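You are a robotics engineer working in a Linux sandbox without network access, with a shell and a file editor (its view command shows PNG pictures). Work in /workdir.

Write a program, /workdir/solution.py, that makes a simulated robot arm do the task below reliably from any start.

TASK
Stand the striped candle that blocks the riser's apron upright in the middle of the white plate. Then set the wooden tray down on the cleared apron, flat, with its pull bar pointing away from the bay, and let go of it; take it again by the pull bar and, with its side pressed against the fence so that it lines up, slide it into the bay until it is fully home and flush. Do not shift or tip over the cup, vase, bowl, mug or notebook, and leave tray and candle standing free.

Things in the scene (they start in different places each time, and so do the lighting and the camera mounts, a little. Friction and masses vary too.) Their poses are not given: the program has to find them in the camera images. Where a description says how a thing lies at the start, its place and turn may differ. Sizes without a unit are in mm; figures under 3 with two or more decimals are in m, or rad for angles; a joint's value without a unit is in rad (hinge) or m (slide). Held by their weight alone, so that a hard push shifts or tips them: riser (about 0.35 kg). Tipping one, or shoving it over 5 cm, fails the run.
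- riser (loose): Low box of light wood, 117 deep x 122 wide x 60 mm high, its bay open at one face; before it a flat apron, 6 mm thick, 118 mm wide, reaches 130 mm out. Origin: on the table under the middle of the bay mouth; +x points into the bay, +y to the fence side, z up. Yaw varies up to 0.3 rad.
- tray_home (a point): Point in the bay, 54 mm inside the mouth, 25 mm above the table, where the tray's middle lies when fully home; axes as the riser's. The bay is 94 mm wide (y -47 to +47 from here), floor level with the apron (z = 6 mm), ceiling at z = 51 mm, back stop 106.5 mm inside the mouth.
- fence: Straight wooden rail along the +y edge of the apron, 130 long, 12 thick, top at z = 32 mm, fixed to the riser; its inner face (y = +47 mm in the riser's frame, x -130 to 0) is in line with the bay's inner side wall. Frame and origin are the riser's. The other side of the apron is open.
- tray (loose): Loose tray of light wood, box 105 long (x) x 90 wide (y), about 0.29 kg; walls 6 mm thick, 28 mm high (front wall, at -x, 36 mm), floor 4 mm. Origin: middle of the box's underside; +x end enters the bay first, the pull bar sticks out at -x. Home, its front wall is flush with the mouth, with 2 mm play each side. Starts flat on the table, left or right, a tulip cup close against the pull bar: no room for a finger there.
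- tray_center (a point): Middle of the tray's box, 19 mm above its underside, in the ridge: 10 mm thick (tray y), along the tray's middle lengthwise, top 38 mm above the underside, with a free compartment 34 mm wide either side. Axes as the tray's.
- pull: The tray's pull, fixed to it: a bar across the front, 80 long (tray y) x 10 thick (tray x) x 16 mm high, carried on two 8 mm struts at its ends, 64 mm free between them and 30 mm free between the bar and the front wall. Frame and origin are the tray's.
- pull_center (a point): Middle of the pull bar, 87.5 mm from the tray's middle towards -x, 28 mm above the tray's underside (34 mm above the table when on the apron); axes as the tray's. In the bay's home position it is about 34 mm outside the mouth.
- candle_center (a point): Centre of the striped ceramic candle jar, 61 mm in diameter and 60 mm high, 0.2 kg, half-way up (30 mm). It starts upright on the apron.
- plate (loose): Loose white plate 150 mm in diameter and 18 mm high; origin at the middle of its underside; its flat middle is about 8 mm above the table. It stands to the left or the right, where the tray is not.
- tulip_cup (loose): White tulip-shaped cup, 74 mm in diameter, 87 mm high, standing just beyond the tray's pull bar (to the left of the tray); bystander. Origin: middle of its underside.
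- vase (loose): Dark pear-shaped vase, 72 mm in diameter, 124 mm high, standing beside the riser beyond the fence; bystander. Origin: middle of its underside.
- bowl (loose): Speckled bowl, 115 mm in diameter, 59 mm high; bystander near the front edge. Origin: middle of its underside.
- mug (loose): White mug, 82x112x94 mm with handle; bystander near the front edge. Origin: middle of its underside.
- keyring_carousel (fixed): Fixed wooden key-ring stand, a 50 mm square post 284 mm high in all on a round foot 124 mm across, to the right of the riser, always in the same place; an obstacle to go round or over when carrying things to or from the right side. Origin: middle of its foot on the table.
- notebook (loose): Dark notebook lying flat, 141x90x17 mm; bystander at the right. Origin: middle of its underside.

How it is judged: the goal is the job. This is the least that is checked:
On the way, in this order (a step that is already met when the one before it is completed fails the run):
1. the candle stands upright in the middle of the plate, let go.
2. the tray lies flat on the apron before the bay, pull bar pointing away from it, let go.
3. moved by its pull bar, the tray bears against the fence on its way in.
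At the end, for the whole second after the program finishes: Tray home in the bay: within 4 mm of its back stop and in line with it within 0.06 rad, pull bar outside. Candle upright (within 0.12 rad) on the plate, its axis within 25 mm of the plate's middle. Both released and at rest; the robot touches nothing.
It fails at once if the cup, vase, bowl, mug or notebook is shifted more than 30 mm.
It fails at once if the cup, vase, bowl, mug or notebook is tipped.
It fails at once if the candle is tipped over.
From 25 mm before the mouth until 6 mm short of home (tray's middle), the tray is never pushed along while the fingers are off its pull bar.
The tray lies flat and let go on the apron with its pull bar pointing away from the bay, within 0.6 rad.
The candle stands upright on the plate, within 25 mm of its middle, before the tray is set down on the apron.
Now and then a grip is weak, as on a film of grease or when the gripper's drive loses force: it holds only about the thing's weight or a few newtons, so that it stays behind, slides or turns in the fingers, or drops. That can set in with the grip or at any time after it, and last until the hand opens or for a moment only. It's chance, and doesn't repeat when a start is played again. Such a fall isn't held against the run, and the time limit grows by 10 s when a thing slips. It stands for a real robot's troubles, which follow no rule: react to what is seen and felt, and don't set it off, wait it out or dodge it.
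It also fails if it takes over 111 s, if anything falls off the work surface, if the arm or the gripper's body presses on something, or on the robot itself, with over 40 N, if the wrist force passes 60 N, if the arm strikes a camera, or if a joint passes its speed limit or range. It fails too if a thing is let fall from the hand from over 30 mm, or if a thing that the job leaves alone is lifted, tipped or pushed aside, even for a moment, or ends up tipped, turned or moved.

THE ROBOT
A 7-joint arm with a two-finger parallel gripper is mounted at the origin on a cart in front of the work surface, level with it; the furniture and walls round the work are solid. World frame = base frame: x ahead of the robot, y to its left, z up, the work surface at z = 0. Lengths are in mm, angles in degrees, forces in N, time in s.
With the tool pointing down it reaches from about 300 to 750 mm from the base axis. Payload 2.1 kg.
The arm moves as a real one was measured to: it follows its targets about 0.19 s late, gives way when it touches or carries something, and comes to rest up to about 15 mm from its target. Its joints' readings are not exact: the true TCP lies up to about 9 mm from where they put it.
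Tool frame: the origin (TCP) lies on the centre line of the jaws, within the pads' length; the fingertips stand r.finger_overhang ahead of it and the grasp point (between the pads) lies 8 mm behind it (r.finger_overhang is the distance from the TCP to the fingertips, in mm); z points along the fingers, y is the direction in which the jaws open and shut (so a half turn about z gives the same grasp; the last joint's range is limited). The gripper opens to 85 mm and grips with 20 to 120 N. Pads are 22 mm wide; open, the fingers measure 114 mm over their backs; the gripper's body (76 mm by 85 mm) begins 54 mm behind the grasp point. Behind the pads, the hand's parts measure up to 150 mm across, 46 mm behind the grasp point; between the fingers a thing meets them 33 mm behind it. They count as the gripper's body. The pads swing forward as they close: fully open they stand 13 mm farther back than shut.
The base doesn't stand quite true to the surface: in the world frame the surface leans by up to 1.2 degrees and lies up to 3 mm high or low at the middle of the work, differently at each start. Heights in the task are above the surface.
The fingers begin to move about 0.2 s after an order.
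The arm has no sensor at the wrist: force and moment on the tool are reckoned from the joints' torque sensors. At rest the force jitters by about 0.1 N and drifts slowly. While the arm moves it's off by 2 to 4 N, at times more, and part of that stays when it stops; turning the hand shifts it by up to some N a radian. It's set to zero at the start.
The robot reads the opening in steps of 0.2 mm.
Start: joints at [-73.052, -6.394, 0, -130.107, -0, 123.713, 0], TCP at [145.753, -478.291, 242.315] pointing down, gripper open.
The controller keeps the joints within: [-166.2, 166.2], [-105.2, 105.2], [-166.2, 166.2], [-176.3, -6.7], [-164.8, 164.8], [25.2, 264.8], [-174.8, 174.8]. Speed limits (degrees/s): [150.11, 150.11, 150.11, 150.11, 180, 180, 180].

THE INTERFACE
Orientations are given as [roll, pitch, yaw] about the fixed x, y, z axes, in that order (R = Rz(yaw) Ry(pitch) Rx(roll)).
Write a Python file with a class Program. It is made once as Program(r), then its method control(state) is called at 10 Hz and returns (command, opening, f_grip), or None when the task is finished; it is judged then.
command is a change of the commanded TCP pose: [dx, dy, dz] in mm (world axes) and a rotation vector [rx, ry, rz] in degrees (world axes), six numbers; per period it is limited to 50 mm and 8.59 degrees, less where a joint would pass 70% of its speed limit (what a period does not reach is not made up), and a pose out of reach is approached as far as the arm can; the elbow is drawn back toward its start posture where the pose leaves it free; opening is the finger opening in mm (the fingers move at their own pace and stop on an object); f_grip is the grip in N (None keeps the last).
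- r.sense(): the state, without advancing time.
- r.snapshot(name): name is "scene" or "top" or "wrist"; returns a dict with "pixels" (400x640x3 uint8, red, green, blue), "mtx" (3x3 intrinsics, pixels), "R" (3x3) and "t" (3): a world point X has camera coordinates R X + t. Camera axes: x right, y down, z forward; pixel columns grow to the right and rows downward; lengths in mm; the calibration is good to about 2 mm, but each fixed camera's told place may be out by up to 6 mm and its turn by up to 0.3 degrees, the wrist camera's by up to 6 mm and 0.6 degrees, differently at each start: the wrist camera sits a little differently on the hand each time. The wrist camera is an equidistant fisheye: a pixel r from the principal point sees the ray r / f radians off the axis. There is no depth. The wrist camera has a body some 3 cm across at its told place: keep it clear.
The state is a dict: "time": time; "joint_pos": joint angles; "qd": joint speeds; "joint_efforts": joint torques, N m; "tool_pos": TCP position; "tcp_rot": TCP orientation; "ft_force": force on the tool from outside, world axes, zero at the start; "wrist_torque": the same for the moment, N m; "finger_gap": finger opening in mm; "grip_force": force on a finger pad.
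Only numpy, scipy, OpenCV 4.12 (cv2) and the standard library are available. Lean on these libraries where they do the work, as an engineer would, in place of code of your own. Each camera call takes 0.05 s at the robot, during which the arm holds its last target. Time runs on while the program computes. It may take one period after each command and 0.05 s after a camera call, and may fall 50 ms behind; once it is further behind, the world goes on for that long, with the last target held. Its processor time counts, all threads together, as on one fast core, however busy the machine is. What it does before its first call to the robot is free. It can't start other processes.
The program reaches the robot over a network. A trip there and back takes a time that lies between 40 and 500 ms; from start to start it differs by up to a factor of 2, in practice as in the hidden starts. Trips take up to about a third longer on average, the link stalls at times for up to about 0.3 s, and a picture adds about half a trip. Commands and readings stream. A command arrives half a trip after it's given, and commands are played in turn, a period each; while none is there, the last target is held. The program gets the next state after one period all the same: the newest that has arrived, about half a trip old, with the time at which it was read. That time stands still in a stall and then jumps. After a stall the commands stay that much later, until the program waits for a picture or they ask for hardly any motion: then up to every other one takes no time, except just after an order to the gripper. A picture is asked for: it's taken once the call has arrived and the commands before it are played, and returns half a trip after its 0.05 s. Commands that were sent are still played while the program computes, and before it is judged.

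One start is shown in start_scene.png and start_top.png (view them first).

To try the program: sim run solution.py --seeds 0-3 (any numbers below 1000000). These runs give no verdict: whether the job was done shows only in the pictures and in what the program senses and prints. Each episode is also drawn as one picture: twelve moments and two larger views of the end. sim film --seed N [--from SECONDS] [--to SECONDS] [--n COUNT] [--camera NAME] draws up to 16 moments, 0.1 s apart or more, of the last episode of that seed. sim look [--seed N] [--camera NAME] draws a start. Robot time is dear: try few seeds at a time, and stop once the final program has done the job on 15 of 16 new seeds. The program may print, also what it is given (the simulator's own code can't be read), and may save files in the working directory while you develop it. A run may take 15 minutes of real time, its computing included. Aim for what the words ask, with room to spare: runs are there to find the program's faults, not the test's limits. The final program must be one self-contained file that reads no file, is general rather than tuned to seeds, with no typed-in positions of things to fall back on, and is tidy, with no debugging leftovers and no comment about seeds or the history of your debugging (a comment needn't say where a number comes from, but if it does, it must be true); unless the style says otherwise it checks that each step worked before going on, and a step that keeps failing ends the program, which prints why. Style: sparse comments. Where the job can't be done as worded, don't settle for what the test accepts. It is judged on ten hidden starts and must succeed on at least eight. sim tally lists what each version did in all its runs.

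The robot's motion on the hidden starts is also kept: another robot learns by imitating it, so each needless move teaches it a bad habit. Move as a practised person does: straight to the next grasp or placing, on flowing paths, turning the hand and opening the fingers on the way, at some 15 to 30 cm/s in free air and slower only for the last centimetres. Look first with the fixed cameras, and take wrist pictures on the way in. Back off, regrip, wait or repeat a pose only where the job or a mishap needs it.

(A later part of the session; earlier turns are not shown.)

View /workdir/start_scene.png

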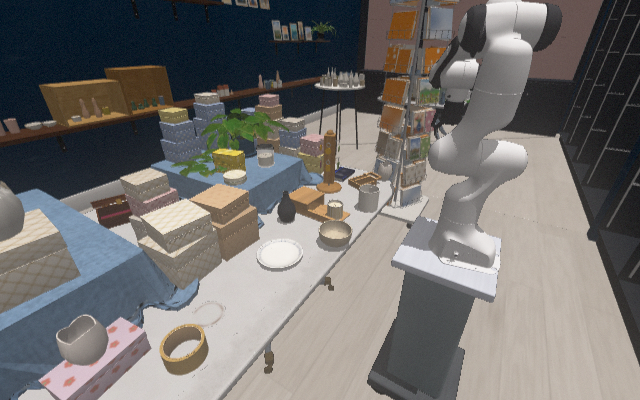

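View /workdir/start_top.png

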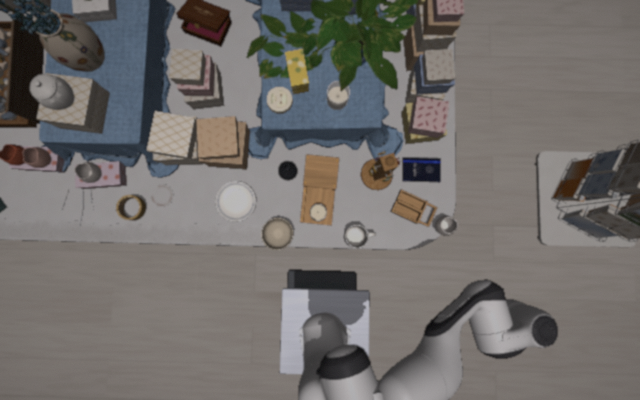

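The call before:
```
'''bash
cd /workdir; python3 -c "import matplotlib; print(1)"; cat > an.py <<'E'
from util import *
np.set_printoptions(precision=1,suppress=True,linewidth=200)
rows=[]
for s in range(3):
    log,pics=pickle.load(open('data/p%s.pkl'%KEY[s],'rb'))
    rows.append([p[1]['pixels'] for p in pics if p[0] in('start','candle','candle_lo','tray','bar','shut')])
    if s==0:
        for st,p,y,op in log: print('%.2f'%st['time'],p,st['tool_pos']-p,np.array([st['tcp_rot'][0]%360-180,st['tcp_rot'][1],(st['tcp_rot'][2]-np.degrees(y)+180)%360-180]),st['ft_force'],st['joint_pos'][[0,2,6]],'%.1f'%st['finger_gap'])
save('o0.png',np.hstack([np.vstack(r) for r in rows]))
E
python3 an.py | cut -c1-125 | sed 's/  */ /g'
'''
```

15.55 [400.6 210. 149.6] [ 27.6 115.8 -20.6] [-0.8 1.3 10.3] [-5.8 -3.8 -1.1] [34. 3.5 9.4] 30.0
15.68 [400.1 206.6 149.9] [ 23.8 83.4 -15.7] [-1. 1.4 7.5] [-4.8 -2.9 0.1] [32.7 2. 9.4] 30.0
15.79 [400. 206. 150.] [ 19.4 56.4 -12. ] [-1.1 1.4 5.1] [-5.8 -3.1 -0.9] [31.6 0.8 9.4] 30.0
15.87 [400.1 205.8 150. ] [16. 40. -9.9] [-1.1 1.4 3.8] [-5.3 -2.9 -0.4] [30.9 0. 9.4] 30.0
15.99 [400.4 204.4 149.8] [10. 19.9 -6.9] [-1. 1.4 2.6] [-6.4 -3.9 -0.2] [29.9 -0.9 9.4] 30.0
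16.10 [401.3 201.1 149.5] [ 5.1 11.7 -4.9] [-1. 1.3 3.5] [-5.8 -3.5 -0.5] [29.3 -1.4 9.4] 30.0
16.16 [402.7 195.3 148.8] [ 1.9 13.9 -3.6] [-0.9 1.2 6.5] [-5.8 -3.6 -1. ] [29.1 -1.5 9.4] 30.0
16.23 [404.9 186.8 147.9] [-1.8 20. -2.2] [-0.9 1.2 11.2] [-5.4 -3.4 0.1] [29. -1.6 9.4] 30.0
16.38 [407.7 175.8 146.7] [-6.3 29.7 -0.9] [-0.9 1.1 17.4] [-6.4 -3.1 0.3] [29. -1.6 9.4] 30.0
16.48 [411.1 162.4 145.3] [-9.9 42.8 0.2] [-0.8 1.1 24.8] [-5.4 -2.5 -0.3] [28.9 -1.6 9.5] 30.0
16.59 [415. 147.2 143.7] [-13.2 56. 1.4] [-0.8 1.1 32.2] [-5.9 -2.1 -0.3] [28.7 -1.6 10.5] 30.0
16.69 [419.2 130.6 141.9] [-16.1 68.4 2.4] [-0.8 1.1 39.2] [-6.8 -2.2 -0.5] [28.2 -1.7 12.5] 30.0
16.78 [423.6 113.4 140. ] [-18.5 79.5 3.3] [-0.9 1.1 45.6] [-5.7 -2.4 -1.4] [27.5 -1.9 15.1] 30.0
16.88 [428. 96.1 138.1] [-20.5 88.5 4. ] [-0.9 1.1 50.9] [-4.7 -2.4 0.4] [26.7 -2.1 18.6] 30.0
16.95 [432.2 79.6 136.3] [-22.4 96.6 4.7] [-1. 1.1 55.6] [-6.2 -2.1 -1.1] [25.8 -2.4 22.2] 30.0
17.02 [436.1 64.3 134.7] [-23.7 102.1 5.3] [-1. 1. 58.9] [-5.5 -0. 1. ] [24.8 -2.7 26.3] 30.0
17.18 [439.5 51. 133.3] [-20.9 91.2 4.3] [-1.1 0.9 54.1] [-4.5 0.2 -1.3] [22.4 -3.5 35.5] 30.0
17.27 [442.3 39.9 132.1] [-20.3 87.8 4.1] [-1.2 0.8 53.2] [-2.9 -0.6 0.1] [20.9 -4. 40.8] 30.0
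17.35 [444.4 31.5 131.2] [-19.7 84. 4. ] [-1.2 0.7 51.9] [-3.5 0.1 0.2] [19.7 -4.4 45.3] 30.0
17.48 [445.9 25.7 130.5] [-16.4 67.3 3.3] [-1.2 0.6 43.9] [-3.1 0.1 -0.9] [17.4 -5.1 53.5] 30.0
17.57 [446.8 22.3 130.2] [-14.3 55.5 3.3] [-1.1 0.4 38. ] [-2.3 0.8 -1.2] [15.8 -5.6 59.3] 30.0
17.69 [447.1 21. 130. ] [-11.5 39.2 3.3] [-1.1 0.3 29.3] [-2.2 1.9 -0. ] [13.9 -6. 66.5] 30.0
17.79 [447.2 20.8 130. ] [-9.5 26.6 3. ] [-1. 0.2 22.3] [-1.1 0.9 0.2] [12.5 -6.3 71.9] 30.0
17.84 [447.2 20.8 130. ] [-8.7 21.1 2.6] [-1. 0.1 19.2] [-0.9 1.2 -0.6] [11.9 -6.4 74.3] 30.0
17.98 [447.2 20.8 130. ] [-7.3 9.3 0.9] [-1. 0. 12.2] [-0.3 0. 0.5] [10.5 -6.6 79.7] 30.0
18.10 [447.2 20.8 130. ] [-6.9 3.5 -0.5] [-1. -0. 8.6] [-0.3 0.3 -0. ] [ 9.7 -6.6 82.6] 30.0
18.16 [447.2 20.8 130. ] [-6.7 1.8 -1. ] [-1. -0.1 7.4] [ 0.3 1. -1.2] [ 9.5 -6.6 83.5] 30.0
18.28 [447.2 20.8 130. ] [-6.6 -0.2 -1.6] [-1. -0.1 6. ] [ 0.4 0.1 -1. ] [ 9.2 -6.6 84.7] 30.0
18.38 [447.2 20.8 130. ] [-6.6 -0.7 -1.6] [-1. -0.1 5.6] [ 0.1 -0.4 -0.5] [ 9.2 -6.6 85. ] 30.0
18.49 [447.2 20.8 130. ] [-6.6 -1. -1.6] [-1. -0.1 5.4] [ 0.5 -0.3 -0.1] [ 9.1 -6.6 85.2] 30.0
18.57 [447.2 20.8 130. ] [-6.6 -1.2 -1.6] [-1. -0.1 5.3] [ 0.5 -0.2 0.1] [ 9.1 -6.6 85.2] 30.0
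18.70 [447.2 20.8 130. ] [-6.5 -1.5 -1.6] [-1. -0.1 5.3] [ 0.3 -0.1 -0.3] [ 8.9 -6.4 85.2] 30.0
< truncated lines 157-163 >
... -5.2 85.2] 27.5
19.98 [472.8 22. 130. ] [-27.9 -3. -0.8] [-0.8 -0.3 5.3] [-0.2 0.1 0.3] [ 7.6 -5. 85.2] 6.6
20.08 [476.5 22.2 130. ] [-28. -3.1 -0.6] [-0.7 -0.3 5.3] [-0.3 1.6 -0.7] [ 7.4 -4.9 85.2] 0.0
20.19 [480.1 22.4 130. ] [-27.5 -3.3 -0.6] [-0.6 -0.4 5.3] [-0.2 0.2 -0.4] [ 7.3 -4.8 85.2] 0.0
20.29 [483.8 22.6 130. ] [-27.1 -3.4 -0.9] [-0.6 -0.5 5.3] [-0.5 -0.2 -0.8] [ 7.2 -4.6 85.2] 0.0
20.39 [487.5 22.8 130. ] [-26.8 -3.5 -1.1] [-0.5 -0.5 5.3] [ 0. -0.4 -0.1] [ 7.1 -4.5 85.2] 0.0
20.50 [491.1 23. 130. ] [-26.5 -3.5 -1.4] [-0.4 -0.5 5.3] [ 0.7 -0.1 -0.9] [ 6.9 -4.4 85.2] 0.0
20.60 [494.8 23.1 130. ] [-26.9 -3.5 -1.7] [-0.4 -0.5 5.3] [ 0.3 0.4 -0.3] [ 6.9 -4.3 85.2] 0.0
20.69 [498.5 23.3 130. ] [-27.3 -3.6 -1.7] [-0.3 -0.6 5.2] [ 0.1 0.2 -0.9] [ 6.8 -4.2 85.2] 0.0
20.79 [502.1 23.5 130. ] [-27.1 -3.6 -1.7] [-0.2 -0.6 5.2] [-0.4 0.5 0.2] [ 6.7 -4.1 85.2] 0.0
20.87 [505.8 23.7 130. ] [-27.8 -3.6 -1.7] [-0.1 -0.6 5.2] [-0.6 -0.3 -0.1] [ 6.6 -4. 85.2] 0.0
20.99 [509.4 23.9 130. ] [-26.5 -3.6 -1.8] [ 0.1 -0.6 5.2] [-0.5 -0.1 0. ] [ 6.5 -3.8 85.2] 0.0
21.04 [513.1 24.1 130. ] [-28.1 -3.7 -1.8] [ 0.1 -0.7 5.2] [-0.5 -0.2 -0.6] [ 6.4 -3.8 85.2] 0.0
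21.15 [516.8 24.2 130. ] [-27.5 -3.7 -2. ] [ 0.2 -0.7 5.2] [-0.2 -0. -0.1] [ 6.3 -3.7 85.2] 0.0
21.29 [520.4 24.4 130. ] [-25.4 -3.6 -2.2] [ 0.4 -0.7 5.1] [-0.8 1.1 -0.7] [ 6.2 -3.5 85.2] 0.0
21.39 [524.1 24.6 130. ] [-25. -3.6 -2.4] [ 0.5 -0.7 5.1] [-0.3 -0. 0.3] [ 6.1 -3.4 85.2] 0.0
21.49 [527.7 24.8 130. ] [-24.6 -3.6 -2.5] [ 0.6 -0.8 5.1] [-0.6 1. -1.2] [ 6. -3.3 85.2] 0.0
21.56 [531.4 25. 130. ] [-25.7 -3.7 -2.6] [ 0.7 -0.8 5.1] [ 0.2 0.3 -2. ] [ 5.9 -3.3 85.2] 0.0
21.69 [535.1 25.2 130. ] [-24.4 -3.7 -2.7] [ 0.7 -0.8 5.1] [-0.5 0.4 -0.9] [ 5.8 -3.2 85.2] 0.0
21.79 [538.7 25.3 130. ] [-24.4 -3.7 -2.7] [ 0.7 -0.8 5.1] [ 0.2 1.3 -0.2] [ 5.7 -3.1 85.2] 0.0
21.88 [542.4 25.5 130. ] [-25. -3.7 -2.6] [ 0.7 -0.8 5.1] [-0.6 -0.3 0.1] [ 5.7 -3. 85.2] 0.0
21.98 [546.1 25.7 130. ] [-24.7 -3.8 -2.6] [ 0.7 -0.8 5.1] [-1. 0.4 -0.2] [ 5.6 -2.9 85.2] 0.0
22.09 [549.7 25.9 130. ] [-24.4 -3.8 -2.6] [ 0.7 -0.8 5.1] [-0.5 0.3 -0.4] [ 5.5 -2.8 85.2] 0.0
22.15 [553.4 26.1 130. ] [-26. -3.9 -2.6] [ 0.7 -0.9 5.1] [-0.2 0.2 -0.7] [ 5.5 -2.8 85.2] 0.0
22.15 [557. 26.3 130. ] [-29.6 -4. -2.6] [ 0.7 -0.9 5.1] [-0.2 0.2 -0.7] [ 5.5 -2.8 85.2] 0.0
22.36 [557. 26.3 130. ] [-22.1 -3.7 -2.6] [ 0.7 -0.9 5.1] [-0.3 0.8 0.1] [ 5.3 -2.7 85.2] 0.0
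22.48 [557. 26.3 130. ] [-17.8 -3.5 -2.6] [ 0.7 -0.9 5.1] [ 0. 0.4 -0.3] [ 5.2 -2.6 85.2] 0.0
22.58 [557. 26.3 130. ] [-14.8 -3.4 -2.8] [ 0.7 -0.9 5. ] [-0.3 -0.3 -0.6] [ 5.2 -2.5 85.2] 0.0
22.68 [557. 26.3 130. ] [-12.5 -3.3 -2.9] [ 0.7 -0.9 5. ] [-0.5 -0.4 -1.3] [ 5.2 -2.5 85.2] 0.0
22.79 [557. 26.3 130. ] [-9.1 -3.2 -2.8] [ 0.7 -0.9 5.1] [ 0.3 0.8 -0.7] [ 5.1 -2.4 85.2] 0.0
22.89 [557. 26.3 130. ] [-5.8 -3. -2.6] [ 0.7 -0.9 5.1] [ 0.2 1.2 -0.1] [ 5. -2.4 85.2] 0.0
22.98 [557. 26.3 130. ] [-3.7 -2.9 -2.8] [ 0.7 -0.9 5. ] [-0.1 -0.3 0.1] [ 5. -2.3 85.2] 0.0
23.08 [557. 26.3 130. ] [-2.7 -2.9 -3.2] [ 0.6 -0.9 5. ] [-0. -1.2 0.2] [ 4.9 -2.3 85.2] 0.0
23.19 [557. 26.3 130. ] [-2.4 -2.9 -3.6] [ 0.6 -0.9 5. ] [-0.5 -0.6 -0.3] [ 4.9 -2.2 85.2] 0.0
23.27 [557. 26.3 130. ] [-2.3 -2.8 -3.6] [ 0.6 -0.9 5. ] [-0.6 -0.5 -0.1] [ 4.9 -2.2 85.2] 0.0
23.36 [556. 26.3 130. ] [-1.3 -2.8 -3.6] [ 0.6 -0.9 5. ] [-0.5 -0.5 -0.1] [ 4.8 -2.2 85.2] 0.0
24.02 [555. 26.3 130. ] [-0.3 -2.7 -3.6] [ 0.6 -0.9 5. ] [-0.5 -0.7 -0.3] [ 4.6 -1.9 85.2] 0.0
24.06 [554. 26.3 130. ] [ 0.7 -2.7 -3.6] [ 0.6 -0.9 5. ] [-0.5 -0.7 -0.3] [ 4.6 -1.9 85.2] 0.0
24.06 [553. 26.3 130. ] [ 1.7 -2.7 -3.6] [ 0.6 -0.9 5. ] [-0.5 -0.7 -0.3] [ 4.6 -1.9 85.2] 0.0
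24.32 [552. 26.3 130. ] [ 2.7 -2.6 -3.6] [ 0.6 -0.9 5. ] [-0.5 -0.8 -0.3] [ 4.6 -1.9 85.2] 0.0
24.42 [551. 26.3 130. ] [ 3.6 -2.6 -3.6] [ 0.6 -0.8 5. ] [-0.4 -1. -0.1] [ 4.6 -1.9 85.2] 0.0
24.50 [550. 26.3 130. ] [ 4.6 -2.6 -3.6] [ 0.6 -0.8 5.1] [-0.5 -1. -0.2] [ 4.6 -1.9 85.2] 0.0
24.62 [549. 26.3 130. ] [ 5.6 -2.6 -3.6] [ 0.6 -0.8 5.1] [-0.3 -0.7 -0. ] [ 4.6 -1.9 85.2] 0.0
24.73 [548. 26.3 130. ] [ 6.5 -2.5 -3.6] [ 0.6 -0.8 5.1] [-0.9 -0.6 0.1] [ 4.5 -1.9 85.2] 0.0
24.82 [547. 26.3 130. ] [ 7.4 -2.5 -3.6] [ 0.6 -0.8 5.1] [-0.7 -0.5 -0.1] [ 4.5 -1.8 85.2] 0.0
24.91 [546. 26.3 130. ] [ 8.3 -2.4 -3.7] [ 0.5 -0.8 5.1] [-0.9 -0.5 0.1] [ 4.5 -1.8 85.2] 0.0
24.99 [545. 26.3 130. ] [ 9.3 -2.4 -3.7] [ 0.5 -0.8 5.1] [-0.6 -0.7 -0.1] [ 4.5 -1.8 85.2] 0.0
25.12 [544. 26.3 130. ] [10.1 -2.3 -3.8] [ 0.5 -0.8 5.1] [-0.5 -0.6 -0.3] [ 4.4 -1.7 85.2] 0.0
25.23 [543. 26.3 130. ] [10.8 -2.3 -4.1] [ 0.5 -0.8 5.1] [-0.6 -0.6 -0.5] [ 4.4 -1.7 85.2] 0.0
25.32 [542. 26.3 130. ] [11.2 -2.3 -4.5] [ 0.4 -0.8 5.1] [-0.4 0. -0.1] [ 4.4 -1.7 85.2] 0.0
25.37 [541. 26.3 130. ] [11.8 -2.2 -4.8] [ 0.4 -0.8 5.1] [ 0.1 -0.2 -0.2] [ 4.4 -1.7 85.2] 0.0
25.52 [540. 26.3 130. ] [11.6 -2.2 -5.8] [ 0.2 -0.8 5.1] [0.1 0.1 0.5] [ 4.4 -1.6 85.2] 0.0
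25.59 [539. 26.3 130. ] [12.1 -2.2 -6.3] [ 0.2 -0.7 5.1] [ 0.7 -0.3 0.3] [ 4.3 -1.6 85.2] 0.0
25.72 [538. 26.3 130. ] [12.2 -2.2 -7. ] [ 0.1 -0.7 5.1] [ 0.3 -0. 1.2] [ 4.3 -1.6 85.2] 0.0
25.78 [537. 26.3 130. ] [12.7 -2.2 -7.4] [-0. -0.7 5.1] [0.5 0. 1.4] [ 4.3 -1.6 85.2] 0.0
25.78 [537. 26.3 130. ] [12.7 -2.2 -7.4] [-0. -0.7 5.1] [0.5 0. 1.4] [ 4.3 -1.6 85.2] 0.0
26.00 [537. 26.3 130. ] [11. -2.1 -8.5] [-0.2 -0.7 5.1] [ 0.8 -0. 1.4] [ 4.3 -1.5 85.2] 0.0
26.12 [537. 26.3 130. ] [ 9.8 -2.1 -8.7] [-0.2 -0.7 5.1] [ 1. -0.1 1. ] [ 4.3 -1.5 85.2] 0.0
26.20 [537. 26.3 130. ] [ 9. -2.1 -8.6] [-0.3 -0.7 5.1] [ 0.6 -0.6 0.1] [ 4.2 -1.5 85.2] 0.0
26.32 [537. 26.3 130. ] [ 7.6 -2.1 -8.4] [-0.3 -0.7 5.1] [ 0.3 -0.4 -0.7] [ 4.2 -1.5 85.2] 0.0
26.40 [537. 27.3 130. ] [ 6.7 -3.1 -8.3] [-0.3 -0.7 5.1] [-0.1 -0.5 -0.7] [ 4.2 -1.5 85.2] 0.0
26.50 [537. 28.3 130. ] [ 5.8 -4.1 -8.2] [-0.4 -0.6 5.1] [-0.1 -0.7 -0.3] [ 4.2 -1.4 85.2] 0.0
26.57 [537. 29.3 130. ] [ 5.4 -5.1 -8. ] [-0.4 -0.6 5.1] [ 0.1 -0.6 -0.4] [ 4.2 -1.4 85.2] 0.0
26.73 [537. 30.3 130. ] [ 5.1 -6.1 -7.9] [-0.4 -0.6 5.1] [ 0. -0.8 -0.9] [ 4.2 -1.4 85.2] 0.0
26.83 [537. 31.3 130. ] [ 5.1 -7. -7.9] [-0.4 -0.6 5.1] [ 0.1 -1.1 -0.8] [ 4.2 -1.4 85.2] 0.0
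26.92 [537. 32.3 130. ] [ 5.1 -7.8 -7.9] [-0.4 -0.6 5.2] [-0. -1.1 -1. ] [ 4.2 -1.4 85.2] 0.0
26.92 [537. 33.3 130. ] [ 5.1 -8.8 -7.9] [-0.4 -0.6 5.2] [-0. -1.1 -1. ] [ 4.2 -1.4 85.2] 0.0
27.09 [537. 34.3 130. ] [ 5. -8.4 -7.9] [-0.4 -0.6 5.3] [ 0.7 -0.5 -1.3] [ 4.2 -1.2 85.3] 0.0
27.17 [537. 35.3 130. ] [ 5. -8.7 -7.9] [-0.4 -0.6 5.3] [ 0.8 -0.2 -0.9] [ 4.2 -1.2 85.3] 0.0
27.25 [537. 36.3 130. ] [ 4.9 -9. -7.9] [-0.4 -0.6 5.3] [ 0.9 0.1 -1.1] [ 4.2 -1.1 85.4] 0.0
27.43 [537. 37.3 130. ] [ 4.9 -9.2 -8. ] [-0.4 -0.6 5.3] [ 1.3 -0.3 -1. ] [ 4.2 -1. 85.4] 0.0
27.52 [537. 38.3 130. ] [ 4.9 -9.7 -8. ] [-0.4 -0.6 5.3] [ 1. -0.1 -0.6] [ 4.2 -1. 85.5] 0.0
27.62 [537. 39.3 130. ] [ 4.8 -9.9 -8. ] [-0.4 -0.5 5.3] [ 0.3 0. -0.9] [ 4.2 -0.9 85.6] 0.0
27.72 [537. 40.3 130. ] [ 4.8 -10. -8. ] [-0.4 -0.5 5.3] [ 0.4 -0.1 -1. ] [ 4.2 -0.8 85.7] 0.0
27.82 [537. 41.3 130. ] [ 4.7 -10. -8. ] [-0.4 -0.5 5.3] [-0.3 -0.5 -1. ] [ 4.2 -0.7 85.8] 0.0
27.89 [537. 42.3 130. ] [ 4.7 -10.4 -8. ] [-0.4 -0.5 5.3] [-0.3 0.1 -0.6] [ 4.2 -0.6 85.9] 0.0
27.95 [537. 43.3 130. ] [ 4.6 -10.9 -8. ] [-0.4 -0.5 5.3] [-0.5 -0.5 -0.4] [ 4.2 -0.6 85.9] 0.0
28.12 [537. 44.3 130. ] [ 4.5 -10.4 -8. ] [-0.3 -0.5 5.2] [-0.3 -0.1 -0. ] [ 4.2 -0.4 86.1] 0.0
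28.21 [537. 45.3 130. ] [ 4.5 -10.7 -8. ] [-0.3 -0.4 5.2] [-0.3 -0.2 -0.8] [ 4.2 -0.4 86.2] 0.0
28.30 [537. 46.3 130. ] [ 4.4 -10.9 -8. ] [-0.3 -0.4 5.2] [-0.1 -0.1 -0.6] [ 4.2 -0.3 86.2] 0.0
28.40 [537. 46.3 130. ] [ 4.4 -10. -8. ] [-0.3 -0.4 5.2] [ 0.6 -0.2 -0.2] [ 4.2 -0.2 86.3] 0.0
28.42 [537. 46.3 130. ] [ 4.4 -9.9 -8. ] [-0.3 -0.4 5.2] [ 0.4 -0.3 -0.3] [ 4.2 -0.2 86.4] 0.0
28.42 [537. 46.3 130. ] [ 4.4 -9.9 -8. ] [-0.3 -0.4 5.2] [ 0.4 -0.3 -0.3] [ 4.2 -0.2 86.4] 0.0
28.71 [537. 46.3 130. ] [ 4.2 -7.5 -8. ] [-0.3 -0.4 5.2] [ 1.3 0.3 -0.6] [ 4.2 0.1 86.6] 0.0
28.82 [537. 46.3 130. ] [ 4.1 -6.5 -8. ] [-0.3 -0.3 5.2] [ 0.4 0.6 -0.7] [ 4.2 0.2 86.7] 0.0
28.93 [537. 46.3 129. ] [ 4.1 -5.8 -7. ] [-0.3 -0.3 5.2] [ 0.5 0.1 -0.3] [ 4.2 0.2 86.8] 0.0
29.03 [537. 46.3 128. ] [ 4. -5. -6.] [-0.3 -0.3 5.2] [ 0.3 -0.2 -0.3] [ 4.2 0.2 86.9] 0.0
29.12 [537. 46.3 127. ] [ 4. -4.7 -5. ] [-0.3 -0.3 5.2] [ 0.4 -0.4 -0.2] [ 4.3 0.2 86.9] 0.0
29.23 [537. 46.3 126. ] [ 4. -4.5 -4. ] [-0.3 -0.3 5.2] [ 0.2 -0.7 -0.5] [ 4.3 0.2 86.9] 0.0
29.32 [537. 46.3 125. ] [ 4. -4.5 -3. ] [-0.3 -0.3 5.2] [ 0.3 -0.6 -0.5] [ 4.3 0.2 86.9] 0.0
29.39 [537. 46.3 124. ] [ 4. -4.5 -2. ] [-0.3 -0.3 5.2] [ 0.3 -0.6 -0.6] [ 4.3 0.2 86.9] 0.0
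29.52 [537. 46.3 123. ] [ 3.9 -4.5 -1. ] [-0.3 -0.3 5.2] [ 0.2 -0.5 -0.5] [ 4.3 0.2 86.9] 0.0
29.57 [537. 46.3 122. ] [ 3.7 -4.5 -0.2] [-0.4 -0.3 5.2] [-0.1 -0.2 -0.4] [ 4.3 0.2 86.9] 0.0
29.73 [537. 46.3 121. ] [ 2.9 -4.6 0.2] [-0.5 -0.3 5.2] [ 0.9 -0.1 -0.9] [ 4.3 0.2 86.9] 0.0
29.83 [537. 46.3 120. ] [ 2.3 -4.6 0.7] [-0.5 -0.3 5.2] [ 0.7 0.6 -0.5] [ 4.3 0.2 86.9] 0.0
29.89 [537. 46.3 119. ] [ 1.9 -4.7 1.4] [-0.6 -0.3 5.2] [ 0.2 0.9 -0.5] [ 4.3 0.2 86.9] 0.0
30.02 [537. 46.3 118. ] [ 1.1 -4.7 1.8] [-0.7 -0.3 5.2] [ 0.8 0.4 -0.1] [ 4.3 0.2 86.9] 0.0
30.12 [537. 46.3 117. ] [ 0.6 -4.7 2.4] [-0.7 -0.3 5.2] [ 0.7 0.2 -0. ] [ 4.3 0.2 86.9] 0.0
30.15 [537. 46.3 116. ] [ 0.4 -4.7 3.2] [-0.7 -0.3 5.2] [1. 0.4 0.3] [ 4.3 0.2 86.9] 0.0
30.15 [537. 46.3 115. ] [ 0.4 -4.7 4.2] [-0.7 -0.3 5.2] [1. 0.4 0.3] [ 4.3 0.2 86.9] 0.0
30.38 [537. 46.3 114. ] [-0.9 -4.8 4.1] [-0.9 -0.3 5.2] [ 1.4 0.6 -0.5] [ 4.3 0.2 87. ] 0.0
30.48 [537. 46.3 113. ] [-1.5 -4.8 4.7] [-1. -0.3 5.2] [ 1.8 0.2 -0. ] [ 4.3 0.2 87. ] 0.0
30.63 [537. 46.3 112. ] [-2.1 -4.9 5.2] [-1. -0.3 5.2] [1.4 0.1 0.1] [ 4.3 0.2 87. ] 0.0
30.72 [537. 46.3 111. ] [-2.4 -4.9 5.8] [-1.1 -0.3 5.2] [1.3 0.3 0.5] [ 4.3 0.2 87. ] 0.0
30.82 [537. 46.3 110. ] [-2.6 -4.9 6.1] [-1.1 -0.3 5.2] [1.2 0.3 1.2] [ 4.3 0.2 87. ] 0.0
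30.91 [537. 46.3 110. ] [-2.6 -4.8 5.2] [-1.1 -0.3 5.2] [ 0.7 -0.2 1.2] [ 4.3 0.2 87. ] 0.0
31.03 [537. 46.3 110. ] [-2.7 -4.8 3.9] [-1.1 -0.3 5.2] [ 0.8 -0.6 0.4] [ 4.3 0.3 87. ] 0.0
31.12 [537. 46.3 110. ] [-2.7 -4.8 2.9] [-1.1 -0.3 5.2] [ 0.5 -0.2 0.5] [ 4.3 0.2 87. ] 0.0
31.22 [537. 46.3 110. ] [-2.7 -4.8 1.9] [-1.1 -0.3 5.2] [ 1. -0.2 0.1] [ 4.3 0.3 87. ] 0.0
31.29 [537. 46.3 110. ] [-2.6 -4.8 1.1] [-1.1 -0.3 5.2] [ 1.2 -0.2 -0.3] [ 4.3 0.2 87. ] 0.0
31.39 [537. 45.3 110. ] [-2.6 -3.7 0.2] [-1.1 -0.3 5.2] [ 1. 0.1 -0. ] [ 4.3 0.3 87. ] 0.0
31.48 [537. 44.3 110. ] [-2.6 -2.7 -0.4] [-1.1 -0.3 5.2] [0.9 0. 0. ] [ 4.3 0.3 87. ] 0.0
31.61 [537. 43.3 110. ] [-2.6 -1.7 -0.6] [-1.1 -0.3 5.2] [0.6 0.1 0.2] [ 4.3 0.2 87. ] 0.0
31.73 [537. 42.3 110. ] [-2.6 -0.7 -0.5] [-1.1 -0.3 5.2] [0.6 0. 0.2] [ 4.3 0.2 87. ] 0.0
31.82 [537. 41.3 110. ] [-2.6 0.3 -0.5] [-1.1 -0.3 5.2] [0.6 0. 0.3] [ 4.3 0.3 87. ] 0.0
31.82 [537. 40.3 110. ] [-2.6 1.3 -0.5] [-1.1 -0.3 5.2] [0.6 0. 0.3] [ 4.3 0.3 87. ] 0.0
32.01 [537. 39.3 110. ] [-2.6 2.3 -0.5] [-1.1 -0.3 5.2] [0.6 0.1 0.3] [ 4.3 0.2 87. ] 0.0
32.09 [537. 38.3 110. ] [-2.6 3.3 -0.5] [-1.1 -0.3 5.2] [0.7 0.1 0.2] [ 4.3 0.2 87. ] 0.0
32.22 [537. 37.3 110. ] [-2.6 4.3 -0.5] [-1.1 -0.3 5.2] [0.7 0.1 0.3] [ 4.3 0.3 87. ] 0.0
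32.27 [537. 36.3 110. ] [-2.6 5.3 -0.5] [-1.1 -0.3 5.2] [0.6 0. 0.3] [ 4.3 0.2 87. ] 0.0
32.42 [537. 35.3 110. ] [-2.6 6.3 -0.6] [-1.1 -0.3 5.2] [0.8 0.3 0.1] [ 4.3 0.2 87. ] 0.0
32.52 [537. 34.3 110. ] [-2.6 6.8 -0.6] [-1.1 -0.3 5.1] [ 0.3 -0. -0.2] [ 4.3 0.2 87. ] 0.0
32.60 [537. 33.3 110. ] [-2.6 7.2 -0.6] [-1.1 -0.3 5.1] [ 0.5 -0.7 -0.1] [ 4.3 0.1 87. ] 0.0
32.72 [537. 32.3 110. ] [-2.6 7.2 -0.7] [-1.1 -0.3 5. ] [0.3 0.1 0.6] [ 4.3 0. 87. ] 0.0
32.81 [537. 31.3 110. ] [-2.6 7.5 -0.7] [-1.1 -0.3 4.9] [-0.3 0. 0.7] [ 4.3 -0. 87. ] 0.0
32.85 [537. 30.3 110. ] [-2.6 8.2 -0.7] [-1.1 -0.3 4.9] [-0.8 0.3 0.6] [ 4.3 -0.1 87. ] 0.0
33.02 [537. 29.3 110. ] [-2.6 7.9 -0.8] [-1.1 -0.4 4.7] [-0.7 0.6 0.9] [ 4.3 -0.2 87. ] 0.0
33.12 [537. 28.3 110. ] [-2.5 8. -0.9] [-1.1 -0.4 4.7] [-0.3 0.9 0.9] [ 4.2 -0.2 87. ] 0.0
33.23 [537. 27.3 110. ] [-2.5 8. -0.9] [-1.1 -0.4 4.5] [0.2 0.6 0.3] [ 4.1 -0.2 87. ] 0.0
33.30 [537. 26.3 110. ] [-2.5 8.3 -0.9] [-1.1 -0.4 4.5] [0.7 0.9 0.1] [ 4.1 -0.3 87. ] 0.0
33.38 [537. 26.3 110. ] [-2.5 7.6 -1. ] [-1.1 -0.4 4.4] [1. 1.5 0.4] [ 4. -0.3 87. ] 0.0
33.50 [537. 26.3 110. ] [-2.4 6.4 -1. ] [-1.1 -0.4 4.3] [ 0.3 1.4 -0.3] [ 3.9 -0.3 87. ] 0.0
33.60 [537. 26.3 110. ] [-2.4 5.5 -1. ] [-1.1 -0.4 4.2] [ 0.4 0.8 -0.8] [ 3.9 -0.3 87. ] 0.0
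33.73 [537. 26.3 110. ] [-2.4 4.3 -1.1] [-1.1 -0.4 4.1] [ 0.2 1.3 -0.8] [ 3.8 -0.3 86.9] 0.0
33.83 [537. 26.3 110. ] [-2.4 3.3 -1.1] [-1.1 -0.4 4.1] [ 0.6 1. -0.3] [ 3.7 -0.4 86.8] 0.0
33.92 [537. 26.3 111. ] [-2.3 2.5 -2.1] [-1.1 -0.4 4.1] [-0.1 0.3 0.4] [ 3.6 -0.4 86.7] 0.0
34.02 [537. 26.3 112. ] [-2.3 1.7 -3.2] [-1.1 -0.4 4.1] [-0. 0.2 -0.3] [ 3.5 -0.4 86.7] 0.0
34.13 [537. 26.3 113. ] [-2.3 1.5 -4.2] [-1.1 -0.4 4.1] [ 0.1 0.4 -0.3] [ 3.5 -0.4 86.6] 0.0
34.23 [537. 26.3 114. ] [-2.3 1.5 -5.2] [-1.1 -0.4 4.1] [ 0.1 0.4 -0.3] [ 3.5 -0.4 86.6] 0.0
34.33 [537. 26.3 115. ] [-2.3 1.4 -6.2] [-1.1 -0.4 4.1] [ 0.2 0.5 -0.3] [ 3.5 -0.4 86.6] 0.0
34.39 [537. 26.3 116. ] [-2.3 1.5 -7.2] [-1.1 -0.4 4.1] [ 0.2 0.4 -0.2] [ 3.5 -0.4 86.6] 0.0
34.39 [537. 26.3 117. ] [-2.3 1.5 -8.2] [-1.1 -0.4 4.1] [ 0.2 0.4 -0.2] [ 3.5 -0.4 86.6] 0.0
34.62 [537. 26.3 118. ] [-2.3 1.5 -9.2] [-1.1 -0.4 4.1] [ 0.2 0.4 -0.1] [ 3.5 -0.4 86.6] 0.0
34.69 [537. 26.3 119. ] [ -2.3 1.4 -10.2] [-1.1 -0.4 4.1] [ 0.2 0.4 -0. ] [ 3.5 -0.4 86.6] 0.0
34.83 [537. 26.3 120. ] [ -2.3 1.5 -11.2] [-1.1 -0.4 4.1] [ 0.2 0.4 -0.1] [ 3.5 -0.4 86.6] 0.0
34.92 [537. 26.3 121. ] [ -2.3 1.4 -12.2] [-1.1 -0.4 4.1] [ 0.4 0.4 -0.1] [ 3.5 -0.4 86.6] 0.0
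35.02 [537. 26.3 122. ] [ -2.3 1.5 -13.2] [-1.1 -0.4 4.1] [ 0.3 0.4 -0.1] [ 3.5 -0.4 86.6] 0.0
35.12 [537. 26.3 123. ] [ -2.3 1.4 -14.1] [-1.1 -0.4 4.1] [ 0.3 0.5 -0.4] [ 3.5 -0.4 86.6] 0.0
35.23 [537. 26.3 124. ] [ -2.1 1.4 -14.7] [-1.1 -0.4 4.1] [ 0. 0.2 -0.5] [ 3.5 -0.4 86.6] 0.0
35.33 [537. 26.3 125. ] [ -1.8 1.5 -14.9] [-1. -0.4 4.1] [-0.2 0.1 -0.4] [ 3.5 -0.4 86.6] 0.0
35.42 [537. 26.3 126. ] [ -1.4 1.5 -14.9] [-0.9 -0.4 4.1] [ 0.2 -0.7 -1. ] [ 3.5 -0.4 86.6] 0.0
35.52 [537. 26.3 127. ] [ -1. 1.5 -14.9] [-0.8 -0.4 4.1] [ 0.1 -0.8 -0.8] [ 3.5 -0.4 86.6] 0.0
35.63 [537. 26.3 128. ] [ -0.5 1.5 -14.8] [-0.7 -0.4 4.1] [ 0.1 -0.3 -1.1] [ 3.5 -0.4 86.6] 0.0
35.73 [537. 26.3 129. ] [ -0.2 1.5 -15. ] [-0.6 -0.4 4.1] [-0.1 -0.1 -0.7] [ 3.5 -0.4 86.6] 0.0
35.82 [537. 26.3 130. ] [ 0.2 1.5 -15.1] [-0.5 -0.4 4.1] [-1.2 -0.6 -0.7] [ 3.5 -0.4 86.6] 0.0
35.88 [537. 26.3 130. ] [ 0.4 1.5 -14.6] [-0.4 -0.4 4.1] [-1.1 -0.6 -0.6] [ 3.5 -0.4 86.6] 0.0
36.02 [537. 26.3 130. ] [ 0.9 1.5 -13.3] [-0.3 -0.4 4. ] [-0.2 -0.6 0.8] [ 3.5 -0.4 86.6] 0.0
36.12 [537. 26.3 130. ] [ 1.2 1.5 -12.5] [-0.2 -0.4 4. ] [ 0.3 -0.2 0.1] [ 3.5 -0.4 86.6] 0.0
36.19 [537. 26.3 130. ] [ 1.5 1.5 -11.8] [-0.1 -0.5 4. ] [ 0.8 0.1 -0. ] [ 3.5 -0.4 86.6] 0.0
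36.30 [537. 26.3 130. ] [ 1.9 1.5 -10.8] [-0. -0.5 4. ] [ 0.5 0.6 -1.1] [ 3.5 -0.4 86.6] 0.0
Traceback (most recent call last):
  File "<string>", line 1, in <module>
    import matplotlib; print(1)
    ^^^^^^^^^^^^^^^^^
ModuleNotFoundError: No module named 'matplotlib'
```

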